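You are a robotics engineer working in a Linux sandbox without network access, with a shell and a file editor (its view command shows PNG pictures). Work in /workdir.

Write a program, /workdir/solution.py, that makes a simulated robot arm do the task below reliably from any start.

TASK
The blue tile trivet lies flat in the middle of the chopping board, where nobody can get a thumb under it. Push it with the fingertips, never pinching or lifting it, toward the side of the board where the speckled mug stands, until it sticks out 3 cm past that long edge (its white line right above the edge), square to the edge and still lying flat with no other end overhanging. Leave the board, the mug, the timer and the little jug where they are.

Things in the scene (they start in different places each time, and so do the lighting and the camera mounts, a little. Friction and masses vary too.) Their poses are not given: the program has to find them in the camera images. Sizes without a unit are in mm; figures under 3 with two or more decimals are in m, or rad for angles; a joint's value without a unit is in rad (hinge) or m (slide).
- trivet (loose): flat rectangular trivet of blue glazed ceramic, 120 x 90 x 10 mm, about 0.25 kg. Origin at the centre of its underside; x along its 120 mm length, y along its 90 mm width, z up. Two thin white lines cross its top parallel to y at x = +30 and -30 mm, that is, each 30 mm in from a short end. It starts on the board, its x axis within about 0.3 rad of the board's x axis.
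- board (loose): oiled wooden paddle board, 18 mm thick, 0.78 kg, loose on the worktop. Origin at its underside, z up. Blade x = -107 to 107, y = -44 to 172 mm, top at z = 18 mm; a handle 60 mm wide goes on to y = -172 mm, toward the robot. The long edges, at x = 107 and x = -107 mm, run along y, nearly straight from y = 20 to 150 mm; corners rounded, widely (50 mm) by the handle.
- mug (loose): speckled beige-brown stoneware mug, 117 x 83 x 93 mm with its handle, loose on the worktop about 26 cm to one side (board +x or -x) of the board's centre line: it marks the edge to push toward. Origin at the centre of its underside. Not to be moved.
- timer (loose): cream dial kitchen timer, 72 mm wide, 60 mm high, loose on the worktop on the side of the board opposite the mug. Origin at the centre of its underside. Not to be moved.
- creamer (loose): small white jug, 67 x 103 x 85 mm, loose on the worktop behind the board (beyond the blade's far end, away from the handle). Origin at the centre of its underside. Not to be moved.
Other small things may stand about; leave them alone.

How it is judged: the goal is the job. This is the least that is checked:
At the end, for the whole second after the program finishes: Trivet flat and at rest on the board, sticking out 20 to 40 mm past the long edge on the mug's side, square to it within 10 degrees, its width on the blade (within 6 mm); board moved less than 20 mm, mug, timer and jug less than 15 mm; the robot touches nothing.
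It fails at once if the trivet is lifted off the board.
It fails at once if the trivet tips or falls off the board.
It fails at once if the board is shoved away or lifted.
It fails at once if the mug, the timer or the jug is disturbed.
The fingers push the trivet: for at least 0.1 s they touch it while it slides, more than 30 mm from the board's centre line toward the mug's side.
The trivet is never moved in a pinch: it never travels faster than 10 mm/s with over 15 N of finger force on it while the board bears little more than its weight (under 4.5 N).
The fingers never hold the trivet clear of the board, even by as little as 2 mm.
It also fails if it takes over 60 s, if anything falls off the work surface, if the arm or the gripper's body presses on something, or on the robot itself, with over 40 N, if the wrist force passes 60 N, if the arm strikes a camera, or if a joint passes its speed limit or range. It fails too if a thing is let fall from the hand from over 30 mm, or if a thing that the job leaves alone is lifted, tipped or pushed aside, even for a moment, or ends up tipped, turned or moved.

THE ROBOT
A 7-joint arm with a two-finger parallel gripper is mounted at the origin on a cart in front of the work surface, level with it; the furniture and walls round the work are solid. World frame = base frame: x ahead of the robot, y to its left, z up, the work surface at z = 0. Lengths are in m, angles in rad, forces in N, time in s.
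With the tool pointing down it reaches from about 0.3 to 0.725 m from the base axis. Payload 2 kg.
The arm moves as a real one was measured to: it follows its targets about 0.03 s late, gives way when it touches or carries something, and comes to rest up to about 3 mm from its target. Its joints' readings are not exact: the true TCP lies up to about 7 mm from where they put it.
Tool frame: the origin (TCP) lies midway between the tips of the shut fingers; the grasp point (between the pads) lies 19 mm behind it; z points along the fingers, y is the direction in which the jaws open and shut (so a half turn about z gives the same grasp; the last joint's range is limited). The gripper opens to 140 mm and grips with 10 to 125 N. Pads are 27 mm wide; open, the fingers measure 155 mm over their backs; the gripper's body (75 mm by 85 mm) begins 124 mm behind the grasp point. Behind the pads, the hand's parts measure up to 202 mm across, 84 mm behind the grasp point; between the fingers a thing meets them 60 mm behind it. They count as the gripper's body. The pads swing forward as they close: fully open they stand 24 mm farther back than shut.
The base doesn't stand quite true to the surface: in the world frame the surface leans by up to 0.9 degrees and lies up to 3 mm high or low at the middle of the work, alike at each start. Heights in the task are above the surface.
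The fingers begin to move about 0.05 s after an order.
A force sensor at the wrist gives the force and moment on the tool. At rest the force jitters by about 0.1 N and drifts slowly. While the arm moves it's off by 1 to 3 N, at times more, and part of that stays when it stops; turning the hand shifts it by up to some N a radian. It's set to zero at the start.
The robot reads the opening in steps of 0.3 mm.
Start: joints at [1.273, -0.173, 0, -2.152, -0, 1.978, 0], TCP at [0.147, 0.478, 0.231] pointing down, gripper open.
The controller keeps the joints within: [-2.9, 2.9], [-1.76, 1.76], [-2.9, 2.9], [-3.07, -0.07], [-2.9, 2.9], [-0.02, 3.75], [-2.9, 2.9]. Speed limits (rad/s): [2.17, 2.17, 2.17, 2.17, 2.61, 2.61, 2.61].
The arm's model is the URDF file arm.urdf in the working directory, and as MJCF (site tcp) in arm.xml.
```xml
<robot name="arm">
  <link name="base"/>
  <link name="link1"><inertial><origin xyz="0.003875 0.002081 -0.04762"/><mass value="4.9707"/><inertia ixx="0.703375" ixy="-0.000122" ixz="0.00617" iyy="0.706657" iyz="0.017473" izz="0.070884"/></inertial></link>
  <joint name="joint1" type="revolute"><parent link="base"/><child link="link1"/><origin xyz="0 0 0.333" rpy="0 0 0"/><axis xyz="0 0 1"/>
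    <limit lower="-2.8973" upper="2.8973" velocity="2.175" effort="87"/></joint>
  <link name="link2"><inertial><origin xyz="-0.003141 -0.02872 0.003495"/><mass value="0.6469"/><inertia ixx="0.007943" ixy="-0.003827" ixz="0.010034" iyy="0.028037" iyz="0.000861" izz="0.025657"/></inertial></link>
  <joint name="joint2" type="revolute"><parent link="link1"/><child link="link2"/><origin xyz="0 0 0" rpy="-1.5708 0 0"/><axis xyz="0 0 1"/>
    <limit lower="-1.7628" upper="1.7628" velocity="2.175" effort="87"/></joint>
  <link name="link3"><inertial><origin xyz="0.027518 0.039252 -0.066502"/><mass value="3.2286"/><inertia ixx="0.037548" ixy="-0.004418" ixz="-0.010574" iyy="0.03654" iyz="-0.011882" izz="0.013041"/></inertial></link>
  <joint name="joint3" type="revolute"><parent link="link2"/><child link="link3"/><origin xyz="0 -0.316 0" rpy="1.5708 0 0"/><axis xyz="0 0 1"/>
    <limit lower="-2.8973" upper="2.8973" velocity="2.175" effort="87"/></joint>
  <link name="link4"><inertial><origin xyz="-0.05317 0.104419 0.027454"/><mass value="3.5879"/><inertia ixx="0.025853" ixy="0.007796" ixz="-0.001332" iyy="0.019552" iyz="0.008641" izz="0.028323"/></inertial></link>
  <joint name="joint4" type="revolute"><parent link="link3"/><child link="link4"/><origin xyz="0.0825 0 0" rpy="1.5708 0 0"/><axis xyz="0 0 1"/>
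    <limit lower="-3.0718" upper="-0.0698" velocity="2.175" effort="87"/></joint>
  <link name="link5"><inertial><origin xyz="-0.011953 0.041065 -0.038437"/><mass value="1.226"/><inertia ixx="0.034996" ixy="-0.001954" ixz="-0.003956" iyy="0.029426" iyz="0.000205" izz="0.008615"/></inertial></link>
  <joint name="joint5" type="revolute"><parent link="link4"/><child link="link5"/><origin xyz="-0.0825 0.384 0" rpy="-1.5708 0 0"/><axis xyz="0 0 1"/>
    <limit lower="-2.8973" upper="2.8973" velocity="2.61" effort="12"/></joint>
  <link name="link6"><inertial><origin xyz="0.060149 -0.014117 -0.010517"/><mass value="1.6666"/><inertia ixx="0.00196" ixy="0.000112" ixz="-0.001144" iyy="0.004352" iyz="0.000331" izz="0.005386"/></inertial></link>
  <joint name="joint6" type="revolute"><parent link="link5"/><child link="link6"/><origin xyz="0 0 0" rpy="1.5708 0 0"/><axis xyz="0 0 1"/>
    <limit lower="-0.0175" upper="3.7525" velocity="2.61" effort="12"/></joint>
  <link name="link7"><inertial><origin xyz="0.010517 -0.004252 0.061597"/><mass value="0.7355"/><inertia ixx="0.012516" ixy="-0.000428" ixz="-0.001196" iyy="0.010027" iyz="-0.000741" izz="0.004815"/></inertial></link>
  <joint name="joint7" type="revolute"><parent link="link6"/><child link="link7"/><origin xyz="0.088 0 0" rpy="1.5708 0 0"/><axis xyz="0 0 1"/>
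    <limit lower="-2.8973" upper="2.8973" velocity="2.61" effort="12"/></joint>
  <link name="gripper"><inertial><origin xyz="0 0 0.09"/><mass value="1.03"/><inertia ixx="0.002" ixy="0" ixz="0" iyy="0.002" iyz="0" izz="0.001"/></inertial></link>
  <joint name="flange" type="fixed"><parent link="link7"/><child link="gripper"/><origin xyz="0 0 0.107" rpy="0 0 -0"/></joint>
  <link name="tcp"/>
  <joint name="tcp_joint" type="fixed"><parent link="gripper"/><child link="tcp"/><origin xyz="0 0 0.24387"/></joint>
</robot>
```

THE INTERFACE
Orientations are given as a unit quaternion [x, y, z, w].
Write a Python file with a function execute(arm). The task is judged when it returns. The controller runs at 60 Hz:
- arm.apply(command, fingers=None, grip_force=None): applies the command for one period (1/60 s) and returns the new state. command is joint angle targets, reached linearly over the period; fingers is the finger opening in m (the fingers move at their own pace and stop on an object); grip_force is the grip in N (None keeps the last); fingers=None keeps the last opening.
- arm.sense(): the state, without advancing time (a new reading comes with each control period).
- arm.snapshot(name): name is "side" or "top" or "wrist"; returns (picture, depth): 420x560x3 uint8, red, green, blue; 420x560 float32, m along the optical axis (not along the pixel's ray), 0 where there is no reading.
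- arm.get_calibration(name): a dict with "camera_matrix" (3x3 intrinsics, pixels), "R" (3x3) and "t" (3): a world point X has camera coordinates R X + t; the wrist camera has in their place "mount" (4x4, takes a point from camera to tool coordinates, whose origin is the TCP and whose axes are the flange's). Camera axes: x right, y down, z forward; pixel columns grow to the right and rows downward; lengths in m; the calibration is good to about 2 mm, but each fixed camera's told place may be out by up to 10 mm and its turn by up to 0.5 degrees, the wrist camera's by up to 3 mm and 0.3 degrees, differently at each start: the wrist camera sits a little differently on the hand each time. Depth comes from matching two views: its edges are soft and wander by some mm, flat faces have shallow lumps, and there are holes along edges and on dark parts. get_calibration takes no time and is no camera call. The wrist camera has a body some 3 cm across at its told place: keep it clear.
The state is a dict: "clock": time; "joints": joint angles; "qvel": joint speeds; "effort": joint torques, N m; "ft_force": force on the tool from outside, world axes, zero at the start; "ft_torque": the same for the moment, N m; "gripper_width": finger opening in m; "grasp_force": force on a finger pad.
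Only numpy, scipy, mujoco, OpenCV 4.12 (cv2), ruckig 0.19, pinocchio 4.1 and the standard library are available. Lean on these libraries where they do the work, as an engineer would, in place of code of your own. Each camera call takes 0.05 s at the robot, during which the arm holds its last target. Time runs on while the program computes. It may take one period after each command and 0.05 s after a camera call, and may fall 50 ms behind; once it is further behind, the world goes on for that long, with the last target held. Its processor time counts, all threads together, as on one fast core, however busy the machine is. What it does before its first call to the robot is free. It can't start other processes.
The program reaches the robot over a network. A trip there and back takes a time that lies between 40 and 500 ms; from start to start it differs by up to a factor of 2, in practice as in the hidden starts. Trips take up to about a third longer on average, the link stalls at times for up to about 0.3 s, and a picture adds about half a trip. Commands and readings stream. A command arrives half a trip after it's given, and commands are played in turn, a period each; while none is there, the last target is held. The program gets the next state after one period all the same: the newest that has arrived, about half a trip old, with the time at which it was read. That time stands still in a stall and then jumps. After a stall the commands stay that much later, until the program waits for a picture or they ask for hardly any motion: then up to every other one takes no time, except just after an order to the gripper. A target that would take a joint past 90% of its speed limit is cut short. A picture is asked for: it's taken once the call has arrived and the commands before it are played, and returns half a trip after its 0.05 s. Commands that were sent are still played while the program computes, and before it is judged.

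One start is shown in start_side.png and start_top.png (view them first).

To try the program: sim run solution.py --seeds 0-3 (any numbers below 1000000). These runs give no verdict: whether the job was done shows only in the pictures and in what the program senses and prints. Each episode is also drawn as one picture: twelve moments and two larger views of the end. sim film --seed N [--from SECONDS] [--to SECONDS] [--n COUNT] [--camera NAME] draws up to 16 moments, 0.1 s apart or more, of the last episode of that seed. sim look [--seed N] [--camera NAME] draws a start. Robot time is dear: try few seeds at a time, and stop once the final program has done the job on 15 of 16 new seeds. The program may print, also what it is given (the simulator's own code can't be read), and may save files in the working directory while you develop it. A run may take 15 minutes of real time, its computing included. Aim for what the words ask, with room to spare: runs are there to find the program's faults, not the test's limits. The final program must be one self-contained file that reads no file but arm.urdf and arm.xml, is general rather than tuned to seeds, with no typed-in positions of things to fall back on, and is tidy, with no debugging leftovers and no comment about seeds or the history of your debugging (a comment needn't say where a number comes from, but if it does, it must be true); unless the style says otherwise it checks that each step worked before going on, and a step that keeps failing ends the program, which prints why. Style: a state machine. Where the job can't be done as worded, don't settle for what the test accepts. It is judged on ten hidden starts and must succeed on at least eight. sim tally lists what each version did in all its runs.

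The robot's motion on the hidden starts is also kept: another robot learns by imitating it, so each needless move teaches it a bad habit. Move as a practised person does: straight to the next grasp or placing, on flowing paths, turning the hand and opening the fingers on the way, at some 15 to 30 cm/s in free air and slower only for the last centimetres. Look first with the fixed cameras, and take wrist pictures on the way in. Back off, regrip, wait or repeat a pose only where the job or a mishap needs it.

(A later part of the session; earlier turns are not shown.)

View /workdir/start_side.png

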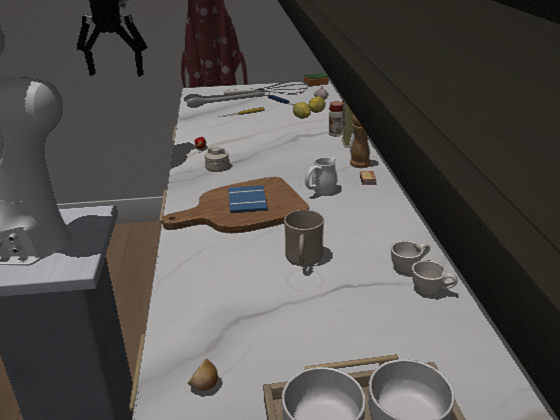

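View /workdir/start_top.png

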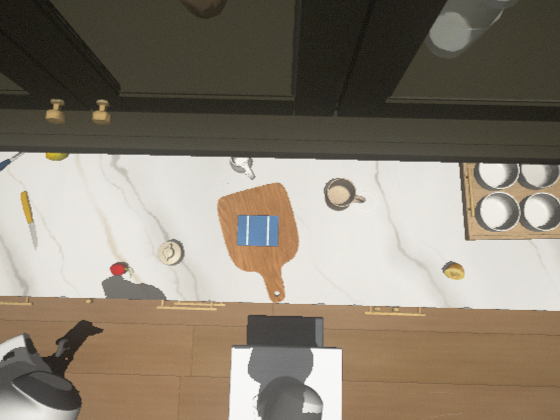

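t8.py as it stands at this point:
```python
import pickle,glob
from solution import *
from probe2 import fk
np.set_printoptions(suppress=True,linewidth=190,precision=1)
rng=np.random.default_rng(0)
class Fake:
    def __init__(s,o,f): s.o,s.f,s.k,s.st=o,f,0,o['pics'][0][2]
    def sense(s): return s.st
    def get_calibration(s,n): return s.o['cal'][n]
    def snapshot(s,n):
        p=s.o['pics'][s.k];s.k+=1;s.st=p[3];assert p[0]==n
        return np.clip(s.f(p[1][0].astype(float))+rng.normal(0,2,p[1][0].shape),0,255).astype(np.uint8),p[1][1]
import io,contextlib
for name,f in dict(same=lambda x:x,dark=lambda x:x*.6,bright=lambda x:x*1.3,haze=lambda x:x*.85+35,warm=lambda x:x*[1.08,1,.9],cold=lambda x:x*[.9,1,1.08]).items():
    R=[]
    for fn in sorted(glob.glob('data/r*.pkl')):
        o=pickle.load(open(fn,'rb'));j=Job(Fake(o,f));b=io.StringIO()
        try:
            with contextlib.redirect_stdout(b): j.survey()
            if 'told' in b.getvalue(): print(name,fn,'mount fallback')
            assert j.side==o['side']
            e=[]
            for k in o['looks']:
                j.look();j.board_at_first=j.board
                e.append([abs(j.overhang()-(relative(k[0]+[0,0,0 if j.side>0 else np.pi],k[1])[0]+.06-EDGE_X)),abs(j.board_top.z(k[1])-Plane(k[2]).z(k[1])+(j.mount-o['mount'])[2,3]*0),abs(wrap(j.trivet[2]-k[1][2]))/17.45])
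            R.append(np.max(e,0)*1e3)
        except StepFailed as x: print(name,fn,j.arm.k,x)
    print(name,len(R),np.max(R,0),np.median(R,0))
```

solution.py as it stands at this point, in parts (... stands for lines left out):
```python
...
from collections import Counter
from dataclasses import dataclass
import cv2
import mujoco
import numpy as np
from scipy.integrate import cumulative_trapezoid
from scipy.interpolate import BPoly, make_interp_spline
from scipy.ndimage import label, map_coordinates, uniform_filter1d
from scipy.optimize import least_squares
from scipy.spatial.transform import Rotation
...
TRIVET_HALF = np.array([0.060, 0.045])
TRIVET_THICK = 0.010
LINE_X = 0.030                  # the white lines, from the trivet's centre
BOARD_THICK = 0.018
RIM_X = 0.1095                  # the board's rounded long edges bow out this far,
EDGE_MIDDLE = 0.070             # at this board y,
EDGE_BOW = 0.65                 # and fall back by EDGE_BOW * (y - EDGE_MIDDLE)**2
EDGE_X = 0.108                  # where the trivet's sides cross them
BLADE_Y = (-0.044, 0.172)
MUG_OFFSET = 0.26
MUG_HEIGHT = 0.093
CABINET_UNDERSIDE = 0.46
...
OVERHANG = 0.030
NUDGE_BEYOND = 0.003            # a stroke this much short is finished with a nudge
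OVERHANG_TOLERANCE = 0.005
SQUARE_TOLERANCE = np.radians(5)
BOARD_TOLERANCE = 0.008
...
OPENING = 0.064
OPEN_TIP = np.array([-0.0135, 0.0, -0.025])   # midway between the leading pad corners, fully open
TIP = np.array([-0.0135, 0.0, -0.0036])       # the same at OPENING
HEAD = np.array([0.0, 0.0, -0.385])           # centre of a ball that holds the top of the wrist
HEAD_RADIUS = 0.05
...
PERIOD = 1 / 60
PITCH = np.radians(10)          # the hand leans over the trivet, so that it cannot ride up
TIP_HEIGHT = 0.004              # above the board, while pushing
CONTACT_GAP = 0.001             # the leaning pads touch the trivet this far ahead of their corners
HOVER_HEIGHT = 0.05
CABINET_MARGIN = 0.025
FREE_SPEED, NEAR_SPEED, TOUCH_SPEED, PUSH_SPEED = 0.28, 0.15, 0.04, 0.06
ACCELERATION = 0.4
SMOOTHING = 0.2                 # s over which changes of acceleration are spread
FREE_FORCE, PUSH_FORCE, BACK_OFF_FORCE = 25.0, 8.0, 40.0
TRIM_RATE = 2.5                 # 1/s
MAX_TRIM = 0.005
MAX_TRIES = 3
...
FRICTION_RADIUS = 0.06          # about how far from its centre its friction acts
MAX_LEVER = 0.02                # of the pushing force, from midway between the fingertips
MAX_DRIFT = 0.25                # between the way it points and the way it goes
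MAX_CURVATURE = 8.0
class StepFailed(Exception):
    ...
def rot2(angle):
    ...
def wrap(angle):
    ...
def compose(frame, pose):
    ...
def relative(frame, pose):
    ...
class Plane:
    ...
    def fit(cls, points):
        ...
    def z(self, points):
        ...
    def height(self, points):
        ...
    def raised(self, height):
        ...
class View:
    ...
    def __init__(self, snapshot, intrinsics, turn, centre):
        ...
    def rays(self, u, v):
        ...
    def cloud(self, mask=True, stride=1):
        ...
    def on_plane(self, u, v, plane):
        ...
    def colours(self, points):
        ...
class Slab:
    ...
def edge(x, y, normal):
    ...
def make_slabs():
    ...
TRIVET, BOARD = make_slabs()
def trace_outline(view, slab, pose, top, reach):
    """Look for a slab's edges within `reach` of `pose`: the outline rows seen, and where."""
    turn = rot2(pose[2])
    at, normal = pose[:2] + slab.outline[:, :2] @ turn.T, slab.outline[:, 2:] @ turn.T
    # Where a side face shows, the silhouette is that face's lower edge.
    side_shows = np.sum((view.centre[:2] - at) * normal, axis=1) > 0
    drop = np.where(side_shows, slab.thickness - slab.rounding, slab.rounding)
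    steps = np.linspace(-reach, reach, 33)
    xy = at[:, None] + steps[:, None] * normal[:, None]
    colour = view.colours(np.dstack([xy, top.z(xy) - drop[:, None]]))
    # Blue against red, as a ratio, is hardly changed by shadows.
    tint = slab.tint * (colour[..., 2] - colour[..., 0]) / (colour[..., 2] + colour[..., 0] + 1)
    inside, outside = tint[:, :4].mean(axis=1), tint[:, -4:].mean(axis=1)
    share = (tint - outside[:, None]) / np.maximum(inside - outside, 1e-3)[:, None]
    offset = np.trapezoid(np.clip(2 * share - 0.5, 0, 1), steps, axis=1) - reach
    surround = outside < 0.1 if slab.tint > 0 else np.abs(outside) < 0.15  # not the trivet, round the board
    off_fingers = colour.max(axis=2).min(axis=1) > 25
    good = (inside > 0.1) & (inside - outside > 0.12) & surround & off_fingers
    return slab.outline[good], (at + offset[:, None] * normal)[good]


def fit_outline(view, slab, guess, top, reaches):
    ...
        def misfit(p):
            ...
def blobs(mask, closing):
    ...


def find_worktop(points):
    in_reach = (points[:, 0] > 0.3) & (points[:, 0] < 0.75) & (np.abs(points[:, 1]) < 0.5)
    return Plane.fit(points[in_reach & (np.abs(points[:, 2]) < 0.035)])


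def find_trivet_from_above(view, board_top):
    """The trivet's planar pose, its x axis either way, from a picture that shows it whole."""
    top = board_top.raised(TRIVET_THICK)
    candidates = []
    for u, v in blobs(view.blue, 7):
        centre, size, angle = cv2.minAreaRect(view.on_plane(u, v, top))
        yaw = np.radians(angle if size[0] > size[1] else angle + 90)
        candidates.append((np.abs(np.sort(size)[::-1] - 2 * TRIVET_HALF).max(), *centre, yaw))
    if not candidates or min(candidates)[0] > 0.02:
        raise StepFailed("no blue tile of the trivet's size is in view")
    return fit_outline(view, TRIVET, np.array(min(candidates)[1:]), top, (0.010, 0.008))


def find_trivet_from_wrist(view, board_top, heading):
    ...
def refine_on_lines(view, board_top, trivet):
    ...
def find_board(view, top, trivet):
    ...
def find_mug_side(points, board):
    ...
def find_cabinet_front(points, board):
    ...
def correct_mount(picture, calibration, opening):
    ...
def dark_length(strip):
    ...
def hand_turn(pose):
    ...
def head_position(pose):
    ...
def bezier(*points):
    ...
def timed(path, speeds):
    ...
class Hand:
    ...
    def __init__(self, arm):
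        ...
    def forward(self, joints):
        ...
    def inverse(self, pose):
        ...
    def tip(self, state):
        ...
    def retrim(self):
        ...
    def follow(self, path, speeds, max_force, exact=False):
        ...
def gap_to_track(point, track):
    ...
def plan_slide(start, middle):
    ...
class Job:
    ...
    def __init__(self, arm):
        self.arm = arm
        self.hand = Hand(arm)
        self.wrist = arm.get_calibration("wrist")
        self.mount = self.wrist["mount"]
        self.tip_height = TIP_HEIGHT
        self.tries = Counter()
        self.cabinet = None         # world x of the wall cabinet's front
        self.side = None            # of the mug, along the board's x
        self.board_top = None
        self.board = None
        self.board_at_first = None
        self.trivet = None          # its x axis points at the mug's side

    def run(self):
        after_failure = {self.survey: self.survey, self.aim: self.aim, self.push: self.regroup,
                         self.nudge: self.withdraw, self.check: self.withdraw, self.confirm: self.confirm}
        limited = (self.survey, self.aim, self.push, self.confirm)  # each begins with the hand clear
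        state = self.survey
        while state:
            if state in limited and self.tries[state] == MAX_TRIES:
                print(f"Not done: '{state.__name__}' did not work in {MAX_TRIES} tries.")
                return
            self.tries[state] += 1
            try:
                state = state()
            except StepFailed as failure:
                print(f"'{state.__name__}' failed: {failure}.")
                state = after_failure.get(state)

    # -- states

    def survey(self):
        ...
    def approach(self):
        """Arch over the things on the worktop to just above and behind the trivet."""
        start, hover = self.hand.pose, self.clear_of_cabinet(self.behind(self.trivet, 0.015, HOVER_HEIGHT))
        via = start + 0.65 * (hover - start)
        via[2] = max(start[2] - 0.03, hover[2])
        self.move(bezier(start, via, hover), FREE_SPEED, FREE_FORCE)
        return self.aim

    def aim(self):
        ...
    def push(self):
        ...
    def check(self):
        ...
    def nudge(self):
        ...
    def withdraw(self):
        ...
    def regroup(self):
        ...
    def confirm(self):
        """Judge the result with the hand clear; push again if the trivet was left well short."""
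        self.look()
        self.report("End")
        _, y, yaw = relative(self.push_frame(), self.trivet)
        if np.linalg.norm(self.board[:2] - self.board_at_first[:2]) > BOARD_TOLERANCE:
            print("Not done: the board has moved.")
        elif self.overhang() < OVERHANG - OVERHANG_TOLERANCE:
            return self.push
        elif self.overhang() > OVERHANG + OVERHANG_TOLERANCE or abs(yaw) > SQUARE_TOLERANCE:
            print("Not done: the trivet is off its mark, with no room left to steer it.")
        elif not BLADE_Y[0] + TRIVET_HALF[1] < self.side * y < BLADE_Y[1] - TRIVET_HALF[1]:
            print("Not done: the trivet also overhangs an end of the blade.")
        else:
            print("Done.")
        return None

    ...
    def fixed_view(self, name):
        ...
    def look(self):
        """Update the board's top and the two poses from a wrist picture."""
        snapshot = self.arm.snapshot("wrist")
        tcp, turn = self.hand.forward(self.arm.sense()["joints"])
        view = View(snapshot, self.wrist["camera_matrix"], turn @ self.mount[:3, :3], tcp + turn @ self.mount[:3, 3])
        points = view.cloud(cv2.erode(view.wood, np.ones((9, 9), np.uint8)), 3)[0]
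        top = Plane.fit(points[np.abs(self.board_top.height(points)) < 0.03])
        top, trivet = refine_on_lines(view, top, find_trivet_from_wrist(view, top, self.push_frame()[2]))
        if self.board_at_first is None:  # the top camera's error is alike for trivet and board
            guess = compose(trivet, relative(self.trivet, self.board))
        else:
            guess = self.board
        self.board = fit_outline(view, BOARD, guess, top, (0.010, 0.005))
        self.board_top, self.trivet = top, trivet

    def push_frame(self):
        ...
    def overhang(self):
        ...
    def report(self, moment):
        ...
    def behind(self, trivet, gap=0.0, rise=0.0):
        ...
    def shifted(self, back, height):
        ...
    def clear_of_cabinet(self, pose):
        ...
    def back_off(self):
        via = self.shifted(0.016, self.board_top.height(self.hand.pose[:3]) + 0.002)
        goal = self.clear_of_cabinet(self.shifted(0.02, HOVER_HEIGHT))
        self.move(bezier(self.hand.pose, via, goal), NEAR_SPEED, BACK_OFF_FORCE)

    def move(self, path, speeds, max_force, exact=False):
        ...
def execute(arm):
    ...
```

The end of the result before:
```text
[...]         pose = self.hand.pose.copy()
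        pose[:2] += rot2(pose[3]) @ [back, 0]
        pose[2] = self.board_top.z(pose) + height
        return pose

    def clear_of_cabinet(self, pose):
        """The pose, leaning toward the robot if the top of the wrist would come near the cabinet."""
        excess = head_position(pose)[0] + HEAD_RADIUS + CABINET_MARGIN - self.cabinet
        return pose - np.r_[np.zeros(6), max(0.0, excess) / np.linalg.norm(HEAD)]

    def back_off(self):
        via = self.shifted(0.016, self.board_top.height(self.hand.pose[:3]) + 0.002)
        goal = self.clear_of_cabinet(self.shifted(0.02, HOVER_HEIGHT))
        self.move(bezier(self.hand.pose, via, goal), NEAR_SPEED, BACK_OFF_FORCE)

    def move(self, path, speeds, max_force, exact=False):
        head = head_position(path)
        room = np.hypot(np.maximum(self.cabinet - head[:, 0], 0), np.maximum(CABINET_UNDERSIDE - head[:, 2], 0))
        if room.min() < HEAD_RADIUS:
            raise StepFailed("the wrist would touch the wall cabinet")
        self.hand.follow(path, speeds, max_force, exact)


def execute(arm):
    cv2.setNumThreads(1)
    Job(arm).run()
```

```bash
cd /workdir; python - <<'E'
s=open('solution.py').read()
def rep(a,b):
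    global s
    assert s.count(a)==1,a
    s=s.replace(a,b)
rep("""    surround = outside < 0.1 if slab.tint > 0 else np.abs(outside) < 0.15  # not the trivet, round the board
    off_fingers = colour.max(axis=2).min(axis=1) > 25
    good = (inside > 0.1) & (inside - outside > 0.12) & surround & off_fingers
""","""    good = (inside > 0.1) & (inside - outside > 0.12)
    good &= colour.max(axis=2).min(axis=1) > 25     # not hidden by a finger
    if slab is BOARD:
        good &= outside > -0.15                     # nor by the trivet
""")
rep("""        points = view.cloud(cv2.erode(view.wood, np.ones((9, 9), np.uint8)), 3)[0]
        top = Plane.fit(points[np.abs(self.board_top.height(points)) < 0.03])
""","""        top = find_board_top(view, self.board_top)
""")
rep('''def find_trivet_from_above(''','''def find_board_top(view, guess):
    """The plane of the wood just below the trivet's top, from a wrist picture."""
    heights = guess.height(view.cloud(view.blue, 3)[0]) - TRIVET_THICK
    heights = heights[np.abs(heights) < 0.03]
    if len(heights) < 300:
        raise StepFailed("the wrist camera does not see the trivet")
    points = view.cloud(cv2.erode(view.wood, np.ones((9, 9), np.uint8)), 3)[0]
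    return Plane.fit(points[np.abs(guess.height(points) - np.median(heights)) < 0.009])


def find_trivet_from_above(''')
rep("""        self.move(bezier(start, via, hover), FREE_SPEED, FREE_FORCE)
""","""        self.move(bezier(start, via, hover), FREE_SPEED, FREE_FORCE)
""")
open('solution.py','w').write(s)
E
python t8.py; cat > t9.py <<'E'
import itertools
from solution import *
import solution
class Fake:
    def __init__(s): s.q=np.array([1.273,-.173,0,-2.152,0,1.978,0]);s.Q=[];s.t=0
    def sense(s): return dict(joints=s.q,ft_force=np.zeros(3),clock=s.t)
    def get_calibration(s,n): return dict(mount=np.eye(4))
    def apply(s,q,**k): s.q=q.copy();s.Q.append(s.q);s.t+=1/60;return s.sense()
worst=dict(q7=0,v=0,room=1,T=0,ymin=1);n=0
for bx,by,bw,side,tx,ty,tw in itertools.product((.41,.475),(-.11,.11),(-.32,.32),(1,-1),(-.027,.027),(.045,.075),(-.31,.31)):
    a=Fake();j=Job(a);j.side=side;j.cabinet=.567;j.board_top=Plane(np.array([0,0,.022]));j.board=np.array([bx,by,bw-np.pi/2])
    j.trivet=compose(j.board,np.array([tx,ty,tw+(0 if side>0 else np.pi)]))
    try: j.approach();j.push();j.withdraw()
    except StepFailed as e: print(bx,by,bw,side,tx,ty,tw,j.trivet.round(3),len(a.Q),e);continue
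    Q=np.array(a.Q);H=np.array([(lambda p,R:p+R@HEAD)(*j.hand.forward(q)) for q in Q[::3]]);n+=1
    y=side*plan_slide(relative(j.push_frame(),j.trivet),side*.07)[-1,1]
    worst=dict(q7=max(worst['q7'],abs(Q[:,6]).max()),v=max(worst['v'],abs(np.diff(Q,axis=0)).max()*60),T=max(worst['T'],a.t),ymin=min(worst['ymin'],y),room=min(worst['room'],np.hypot(np.maximum(.578-H[:,0],0),np.maximum(.465-H[:,2],0)).min()-.05))
print(n,worst)
E
python t9.py
```

```text
same 11 [0.2 1.5 0. ] [0.1 0.1 0. ]
dark 11 [0.2 1.6 0.1] [0.1 0.1 0. ]
bright 11 [0.3 1.7 0. ] [0.1 0.2 0. ]
haze 11 [0.3 1.6 0.1] [0.1 0.1 0. ]
warm 11 [0.2 1.8 0.1] [0.1 0.1 0. ]
cold 11 [0.2 1.5 0.1] [0.1 0.1 0. ]
0.475 -0.11 -0.32 -1 -0.027 0.075 -0.31 [ 0.555 -0.108  0.941] 377 the wrist would touch the wall cabinet
0.475 -0.11 -0.32 -1 0.027 0.045 -0.31 [ 0.509 -0.15   0.941] 432 the wrist would touch the wall cabinet
0.475 -0.11 -0.32 -1 0.027 0.075 -0.31 [ 0.538 -0.159  0.941] 430 the wrist would touch the wall cabinet
0.475 -0.11 -0.32 -1 0.027 0.075 0.31 [ 0.538 -0.159  1.561] 434 the wrist would touch the wall cabinet
0.475 -0.11 0.32 1 -0.027 0.045 0.31 [ 0.509 -0.07  -0.941] 386 the wrist would touch the wall cabinet
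0.475 -0.11 0.32 1 -0.027 0.075 -0.31 [ 0.538 -0.061 -1.561] 384 the wrist would touch the wall cabinet
0.475 -0.11 0.32 1 -0.027 0.075 0.31 [ 0.538 -0.061 -0.941] 382 the wrist would touch the wall cabinet
0.475 -0.11 0.32 1 0.027 0.075 0.31 [ 0.555 -0.112 -0.941] 346 the wrist would touch the wall cabinet
0.475 0.11 -0.32 -1 -0.027 0.075 -0.31 [0.555 0.112 0.941] 343 the wrist would touch the wall cabinet
0.475 0.11 -0.32 -1 0.027 0.045 -0.31 [0.509 0.07  0.941] 396 the wrist would touch the wall cabinet
0.475 0.11 -0.32 -1 0.027 0.075 -0.31 [0.538 0.061 0.941] 394 the wrist would touch the wall cabinet
0.475 0.11 -0.32 -1 0.027 0.075 0.31 [0.538 0.061 1.561] 397 the wrist would touch the wall cabinet
0.475 0.11 0.32 1 -0.027 0.045 0.31 [ 0.509  0.15  -0.941] 353 the wrist would touch the wall cabinet
0.475 0.11 0.32 1 -0.027 0.075 -0.31 [ 0.538  0.159 -1.561] 356 the wrist would touch the wall cabinet
0.475 0.11 0.32 1 -0.027 0.075 0.31 [ 0.538  0.159 -0.941] 351 the wrist would touch the wall cabinet
0.475 0.11 0.32 1 0.027 0.075 0.31 [ 0.555  0.108 -0.941] 314 the wrist would touch the wall cabinet
112 {'q7': np.float64(2.546154977945302), 'v': np.float64(1.4710238273796872), 'T': 8.149999999999984, 'ymin': np.float64(0.03626818854894266), 'room': np.float64(0.01151355247538733)}
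```

```bash
cd /workdir; python - <<'E'
s=open('solution.py').read()
def rep(a,b):
    global s
    assert s.count(a)==1,a
    s=s.replace(a,b)
rep("""        via = self.shifted(0.016, self.board_top.height(self.hand.pose[:3]) + 0.002)
        goal = self.clear_of_cabinet(self.shifted(0.02, HOVER_HEIGHT))
""","""        goal = self.clear_of_cabinet(self.shifted(0.02, HOVER_HEIGHT))
        via = self.shifted(0.016, self.board_top.height(self.hand.pose[:3]) + 0.006)
        via[3:] += 0.4 * (goal - via)[3:]  # start leaning away from the cabinet before rising
""")
rep("""        via = start + 0.65 * (hover - start)
""","""        via = start + 0.65 * (hover - start)
""")
rep("""                state = after_failure.get(state)
""","""                state = after_failure.get(state)
                if state is None:
                    print("Not done: there is no safe way to go on.")
""")
rep("push again if the trivet was left well short","push again if the trivet was left short")
rep("        self.board_top = None\n        self.board = None\n        self.board_at_first = None\n        self.trivet = None          # its x axis points at the mug's side",
"        self.board_top = None       # a Plane\n        self.board = None           # a planar pose\n        self.board_at_first = None  # as the wrist camera saw it before any push\n        self.trivet = None          # a planar pose, its x axis toward the mug's side")
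open('solution.py','w').write(s)
E
python t9.py; sim run solution.py --seeds 100-107 > f1.txt; grep -v -e printed f1.txt
```

```text
128 {'q7': np.float64(2.546154977945302), 'v': np.float64(1.4710238273796872), 'T': 8.18333333333332, 'ymin': np.float64(0.03626818854894266), 'room': np.float64(0.009064794212580975)}
seed 100: ran (8.41 s)
  peaks (forces smoothed over 0.04 s; joint_speed as a share of its limit): {'wrist_N': 1.6, 'joint_speed': 0.36}
    Start: overhang -24.5 mm, 14.1 degrees off square, at board y = 58 mm.
    Before the push: overhang -23.2 mm, 13.9 degrees off square, at board y = 58 mm.
    After the push: overhang 30.3 mm, 0.5 degrees off square, at board y = 69 mm.
    End: overhang 29.7 mm, 0.2 degrees off square, at board y = 69 mm.
    Done.
seed 101: ran (8.96 s)
  peaks (forces smoothed over 0.04 s; joint_speed as a share of its limit): {'wrist_N': 2.08, 'joint_speed': 0.35}
    Start: overhang -57.8 mm, -4.5 degrees off square, at board y = 68 mm.
    Before the push: overhang -57.5 mm, -4.6 degrees off square, at board y = 67 mm.
    After the push: overhang 30.5 mm, 0.4 degrees off square, at board y = 69 mm.
    End: overhang 30.0 mm, 0.2 degrees off square, at board y = 69 mm.
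    Done.
seed 102: ran (8.66 s)
  peaks (forces smoothed over 0.04 s; joint_speed as a share of its limit): {'wrist_N': 1.28, 'joint_speed': 0.35}
    Start: overhang -39.1 mm, 2.3 degrees off square, at board y = 56 mm.
    Before the push: overhang -38.0 mm, 2.2 degrees off square, at board y = 54 mm.
    After the push: overhang 28.3 mm, -0.1 degrees off square, at board y = 67 mm.
    End: overhang 29.2 mm, 0.4 degrees off square, at board y = 68 mm.
    Done.
seed 103: ran (9.56 s)
  peaks (forces smoothed over 0.04 s; joint_speed as a share of its limit): {'wrist_N': 1.26, 'joint_speed': 0.32}
    Start: overhang -65.8 mm, 5.6 degrees off square, at board y = 45 mm.
    Before the push: overhang -65.5 mm, 5.5 degrees off square, at board y = 43 mm.
    After the push: overhang 30.2 mm, -0.1 degrees off square, at board y = 60 mm.
    End: overhang 29.1 mm, 0.2 degrees off square, at board y = 60 mm.
    Done.
seed 104: ran (8.97 s)
  peaks (forces smoothed over 0.04 s; joint_speed as a share of its limit): {'wrist_N': 1.62, 'joint_speed': 0.33}
    Start: overhang -42.0 mm, -3.0 degrees off square, at board y = 63 mm.
    Before the push: overhang -41.2 mm, -2.9 degrees off square, at board y = 61 mm.
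    After the push: overhang 29.7 mm, 0.3 degrees off square, at board y = 68 mm.
    End: overhang 28.8 mm, 0.5 degrees off square, at board y = 68 mm.
    Done.
seed 105: ran (8.83 s)
  peaks (forces smoothed over 0.04 s; joint_speed as a share of its limit): {'wrist_N': 1.33, 'joint_speed': 0.33}
    Start: overhang -43.0 mm, 1.6 degrees off square, at board y = 49 mm.
    Before the push: overhang -42.5 mm, 1.4 degrees off square, at board y = 46 mm.
    After the push: overhang 29.7 mm, 0.5 degrees off square, at board y = 61 mm.
    End: overhang 28.9 mm, 0.7 degrees off square, at board y = 61 mm.
    Done.
seed 106: ran (10.13 s)
  peaks (forces smoothed over 0.04 s; joint_speed as a share of its limit): {'wrist_N': 3.72, 'joint_speed': 0.34}
    Start: overhang -71.3 mm, -10.6 degrees off square, at board y = 46 mm.
    Before the push: overhang -70.7 mm, -10.7 degrees off square, at board y = 44 mm.
    After the push: overhang 29.2 mm, 0.3 degrees off square, at board y = 67 mm.
    End: overhang 28.6 mm, 0.5 degrees off square, at board y = 67 mm.
    Done.
seed 107: ran (8.97 s)
  peaks (forces smoothed over 0.04 s; joint_speed as a share of its limit): {'wrist_N': 1.2, 'joint_speed': 0.47}
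    Start: overhang -48.3 mm, 16.7 degrees off square, at board y = 44 mm.
    Before the push: overhang -47.6 mm, 16.8 degrees off square, at board y = 43 mm.
    After the push: overhang 31.0 mm, 0.5 degrees off square, at board y = 71 mm.
    End: overhang 30.4 mm, 0.3 degrees off square, at board y = 71 mm.
    Done.
seed 100 drawn, picture: /workdir/pics/film_37_100.png
seed 101 drawn, picture: /workdir/pics/film_37_101.png
seed 102 drawn, picture: /workdir/pics/film_37_102.png
seed 103 drawn, picture: /workdir/pics/film_37_103.png
seed 104 drawn, picture: /workdir/pics/film_37_104.png
seed 105 drawn, picture: /workdir/pics/film_37_105.png
seed 106 drawn, picture: /workdir/pics/film_37_106.png
seed 107 drawn, picture: /workdir/pics/film_37_107.png
8 run
```

```bash
cd /workdir; sim run solution.py --seeds 108-115 > f2.txt; grep -v -e printed -e drawn -e Before f2.txt; python - <<'E'
import cv2,glob,numpy as np
ims=[]
for s in range(100,116):
    f=sorted(glob.glob(f'pics/film_*_{s}.png'))[-1];im=cv2.imread(f)
    t=np.hstack([cv2.resize(im[675:1000,100:500],None,fx=.62,fy=.62,interpolation=cv2.INTER_AREA),im[825:1027,730:1070]]);cv2.putText(t,str(s),(3,195),0,.6,(0,0,255),2);ims.append(t)
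ims+= [np.zeros_like(ims[0])]*2
cv2.imwrite('pics/ends.png',np.vstack([np.hstack(ims[i:i+3]) for i in range(0,18,3)]))
E
sim tally
```

View /workdir/pics/ends.png

```text
seed 108: ran (8.97 s)
  peaks (forces smoothed over 0.04 s; joint_speed as a share of its limit): {'wrist_N': 1.28, 'joint_speed': 0.29}
    Start: overhang -34.8 mm, 13.5 degrees off square, at board y = 45 mm.
    After the push: overhang 29.7 mm, -0.9 degrees off square, at board y = 42 mm.
    End: overhang 28.7 mm, -0.1 degrees off square, at board y = 42 mm.
    Done.
seed 109: ran (9.14 s)
  peaks (forces smoothed over 0.04 s; joint_speed as a share of its limit): {'wrist_N': 1.35, 'joint_speed': 0.32}
    Start: overhang -53.0 mm, 0.2 degrees off square, at board y = 48 mm.
    After the push: overhang 29.9 mm, 0.1 degrees off square, at board y = 64 mm.
    End: overhang 29.1 mm, 0.3 degrees off square, at board y = 64 mm.
    Done.
seed 110: ran (8.82 s)
  peaks (forces smoothed over 0.04 s; joint_speed as a share of its limit): {'wrist_N': 1.6, 'joint_speed': 0.39}
    Start: overhang -60.9 mm, 7.0 degrees off square, at board y = 67 mm.
    After the push: overhang 29.9 mm, 0.4 degrees off square, at board y = 69 mm.
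    End: overhang 29.3 mm, 0.1 degrees off square, at board y = 69 mm.
    Done.
seed 111: ran (9.71 s)
  peaks (forces smoothed over 0.04 s; joint_speed as a share of its limit): {'wrist_N': 1.34, 'joint_speed': 0.33}
    Start: overhang -61.7 mm, 16.3 degrees off square, at board y = 46 mm.
    After the push: overhang 29.9 mm, -0.5 degrees off square, at board y = 42 mm.
    End: overhang 29.2 mm, -0.2 degrees off square, at board y = 43 mm.
    Done.
seed 112: ran (8.62 s)
  peaks (forces smoothed over 0.04 s; joint_speed as a share of its limit): {'wrist_N': 1.32, 'joint_speed': 0.38}
    Start: overhang -27.0 mm, -8.1 degrees off square, at board y = 56 mm.
    After the push: overhang 29.7 mm, 0.3 degrees off square, at board y = 68 mm.
    End: overhang 29.2 mm, 0.6 degrees off square, at board y = 68 mm.
    Done.
seed 113: ran (9.38 s)
  peaks (forces smoothed over 0.04 s; joint_speed as a share of its limit): {'wrist_N': 1.19, 'joint_speed': 0.32}
    Start: overhang -46.0 mm, -11.2 degrees off square, at board y = 70 mm.
    After the push: overhang 29.3 mm, -0.4 degrees off square, at board y = 69 mm.
    End: overhang 29.5 mm, 0.1 degrees off square, at board y = 69 mm.
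    Done.
seed 114: ran (9.47 s)
  peaks (forces smoothed over 0.04 s; joint_speed as a share of its limit): {'wrist_N': 1.13, 'joint_speed': 0.32}
    Start: overhang -53.4 mm, 0.6 degrees off square, at board y = 60 mm.
    After the push: overhang 30.4 mm, 0.1 degrees off square, at board y = 67 mm.
    End: overhang 29.7 mm, 0.5 degrees off square, at board y = 67 mm.
    Done.
seed 115: ran (8.93 s)
  peaks (forces smoothed over 0.04 s; joint_speed as a share of its limit): {'wrist_N': 1.95, 'joint_speed': 0.4}
    Start: overhang -72.9 mm, -3.1 degrees off square, at board y = 46 mm.
    After the push: overhang 28.2 mm, -0.3 degrees off square, at board y = 64 mm.
    End: overhang 28.7 mm, 0.1 degrees off square, at board y = 65 mm.
    Done.
8 run
version 1, probe.py: 12 runs, on seeds 0-11; peak wrist force 0 N, highest fall 0 mm, largest shift of a thing to be left alone 0 mm
version 2, probe2.py: 1 runs, on seeds 0; peak wrist force 2 N, highest fall 0 mm, largest shift of a thing to be left alone 0 mm
version 3, dev.py: 2 runs, on seeds 0,2; peak wrist force 11 N, highest fall 0 mm, largest shift of a thing to be left alone 4 mm
version 4, dev.py: 2 runs, on seeds 0,2; peak wrist force 2 N, highest fall 0 mm, largest shift of a thing to be left alone 0 mm
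version 5, dev.py: 4 runs, on seeds 3-6; peak wrist force 2 N, highest fall 0 mm, largest shift of a thing to be left alone 0 mm
version 6, dev.py: 6 runs, on seeds 7-12; peak wrist force 7 N, highest fall 0 mm, largest shift of a thing to be left alone 0 mm
version 7, f1.py: 1 runs, on seeds 13; peak wrist force 6 N, highest fall 0 mm, largest shift of a thing to be left alone 0 mm
version 8, f2.py: 1 runs, on seeds 9; peak wrist force 2 N, highest fall 0 mm, largest shift of a thing to be left alone 0 mm
version 9, solution.py as it stands: 16 runs, on seeds 100-115; peak wrist force 4 N, highest fall 0 mm, largest shift of a thing to be left alone 0 mm
```

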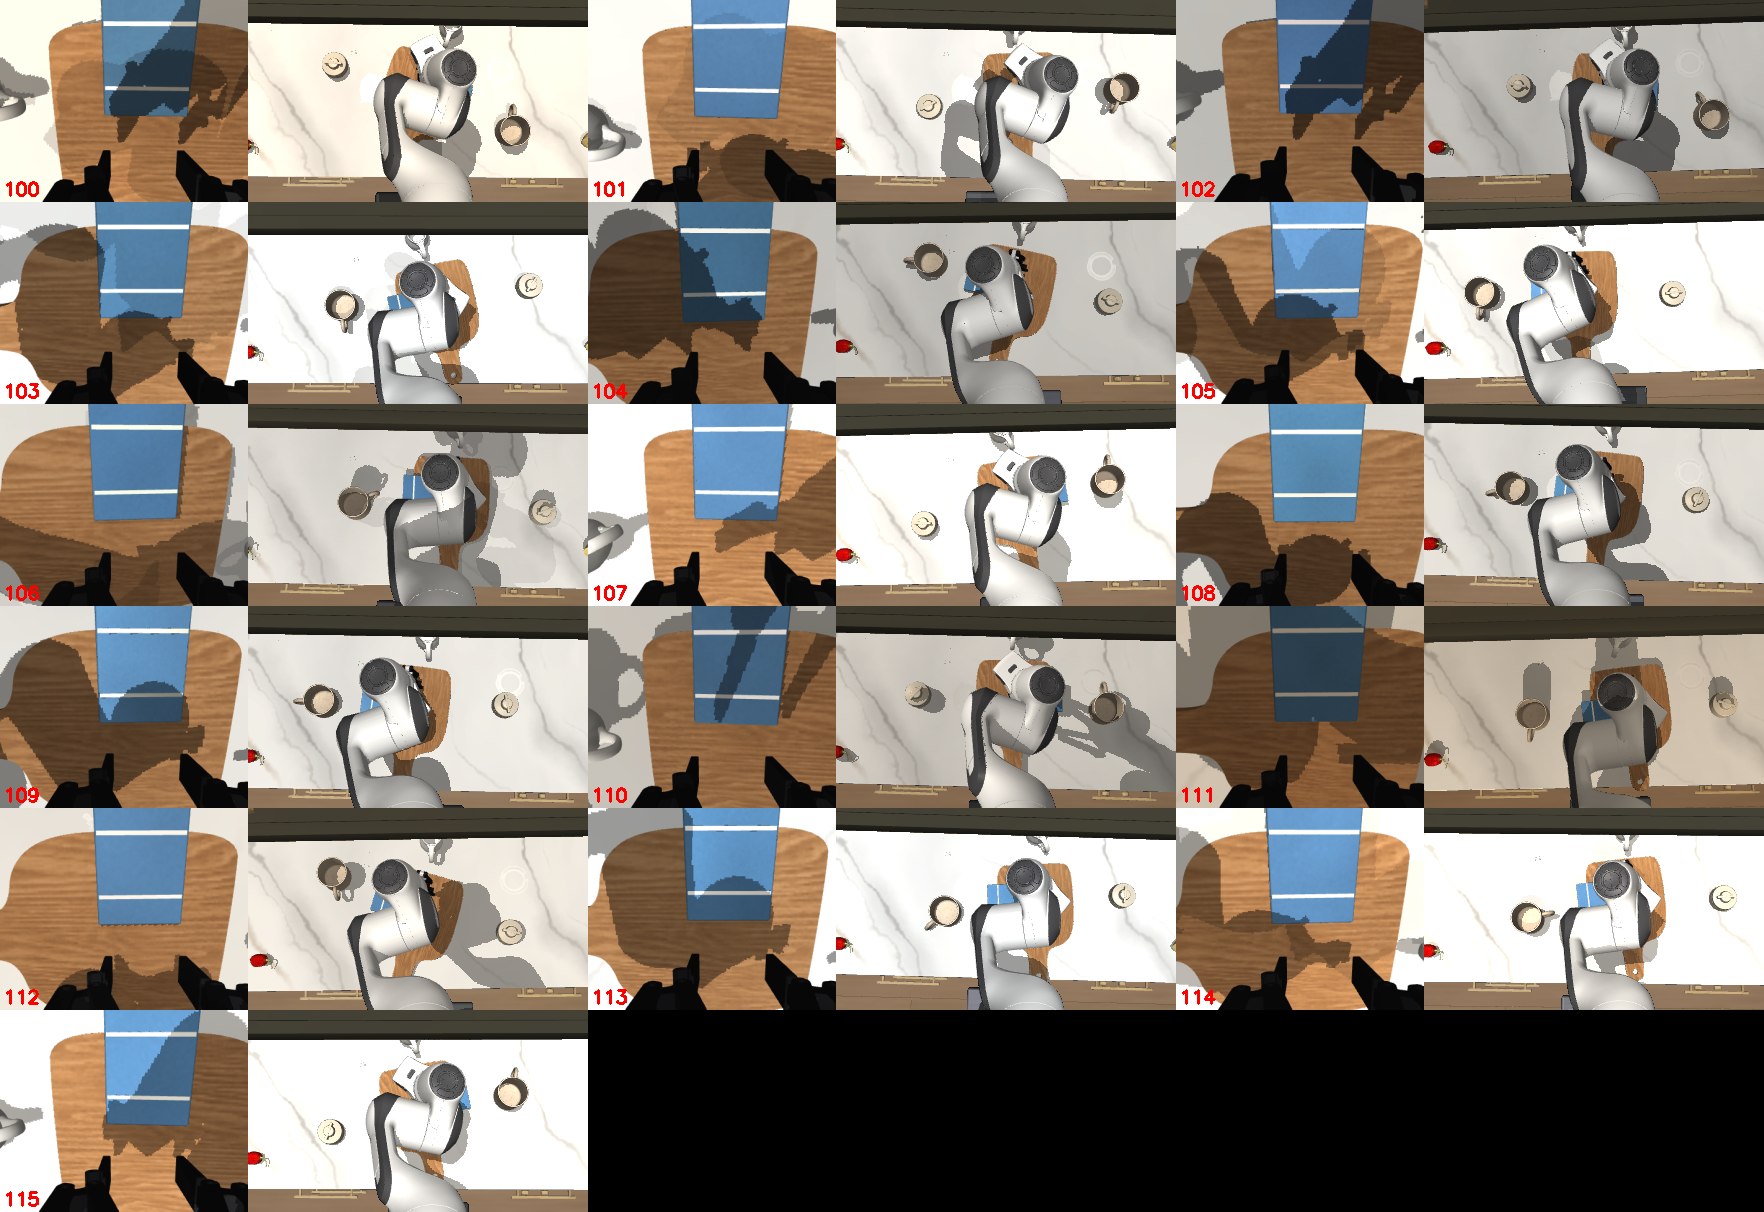

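```bash
cd /workdir; rm -rf data __pycache__ probe*.py view.py geo.py g[234].py t[1-9].py part1.py lg.py an.py dev.py f[12].py f[12].txt out.txt tail.txt; ls; grep -n -i -E "seed|debug|pickle|open\(" solution.py; sim tally | tail -1
```

```text
arm.urdf
arm.xml
pics
solution.py
start_side.png
start_top.png
version 9, solution.py as it stands: 16 runs, on seeds 100-115; peak wrist force 4 N, highest fall 0 mm, largest shift of a thing to be left alone 0 mm
```

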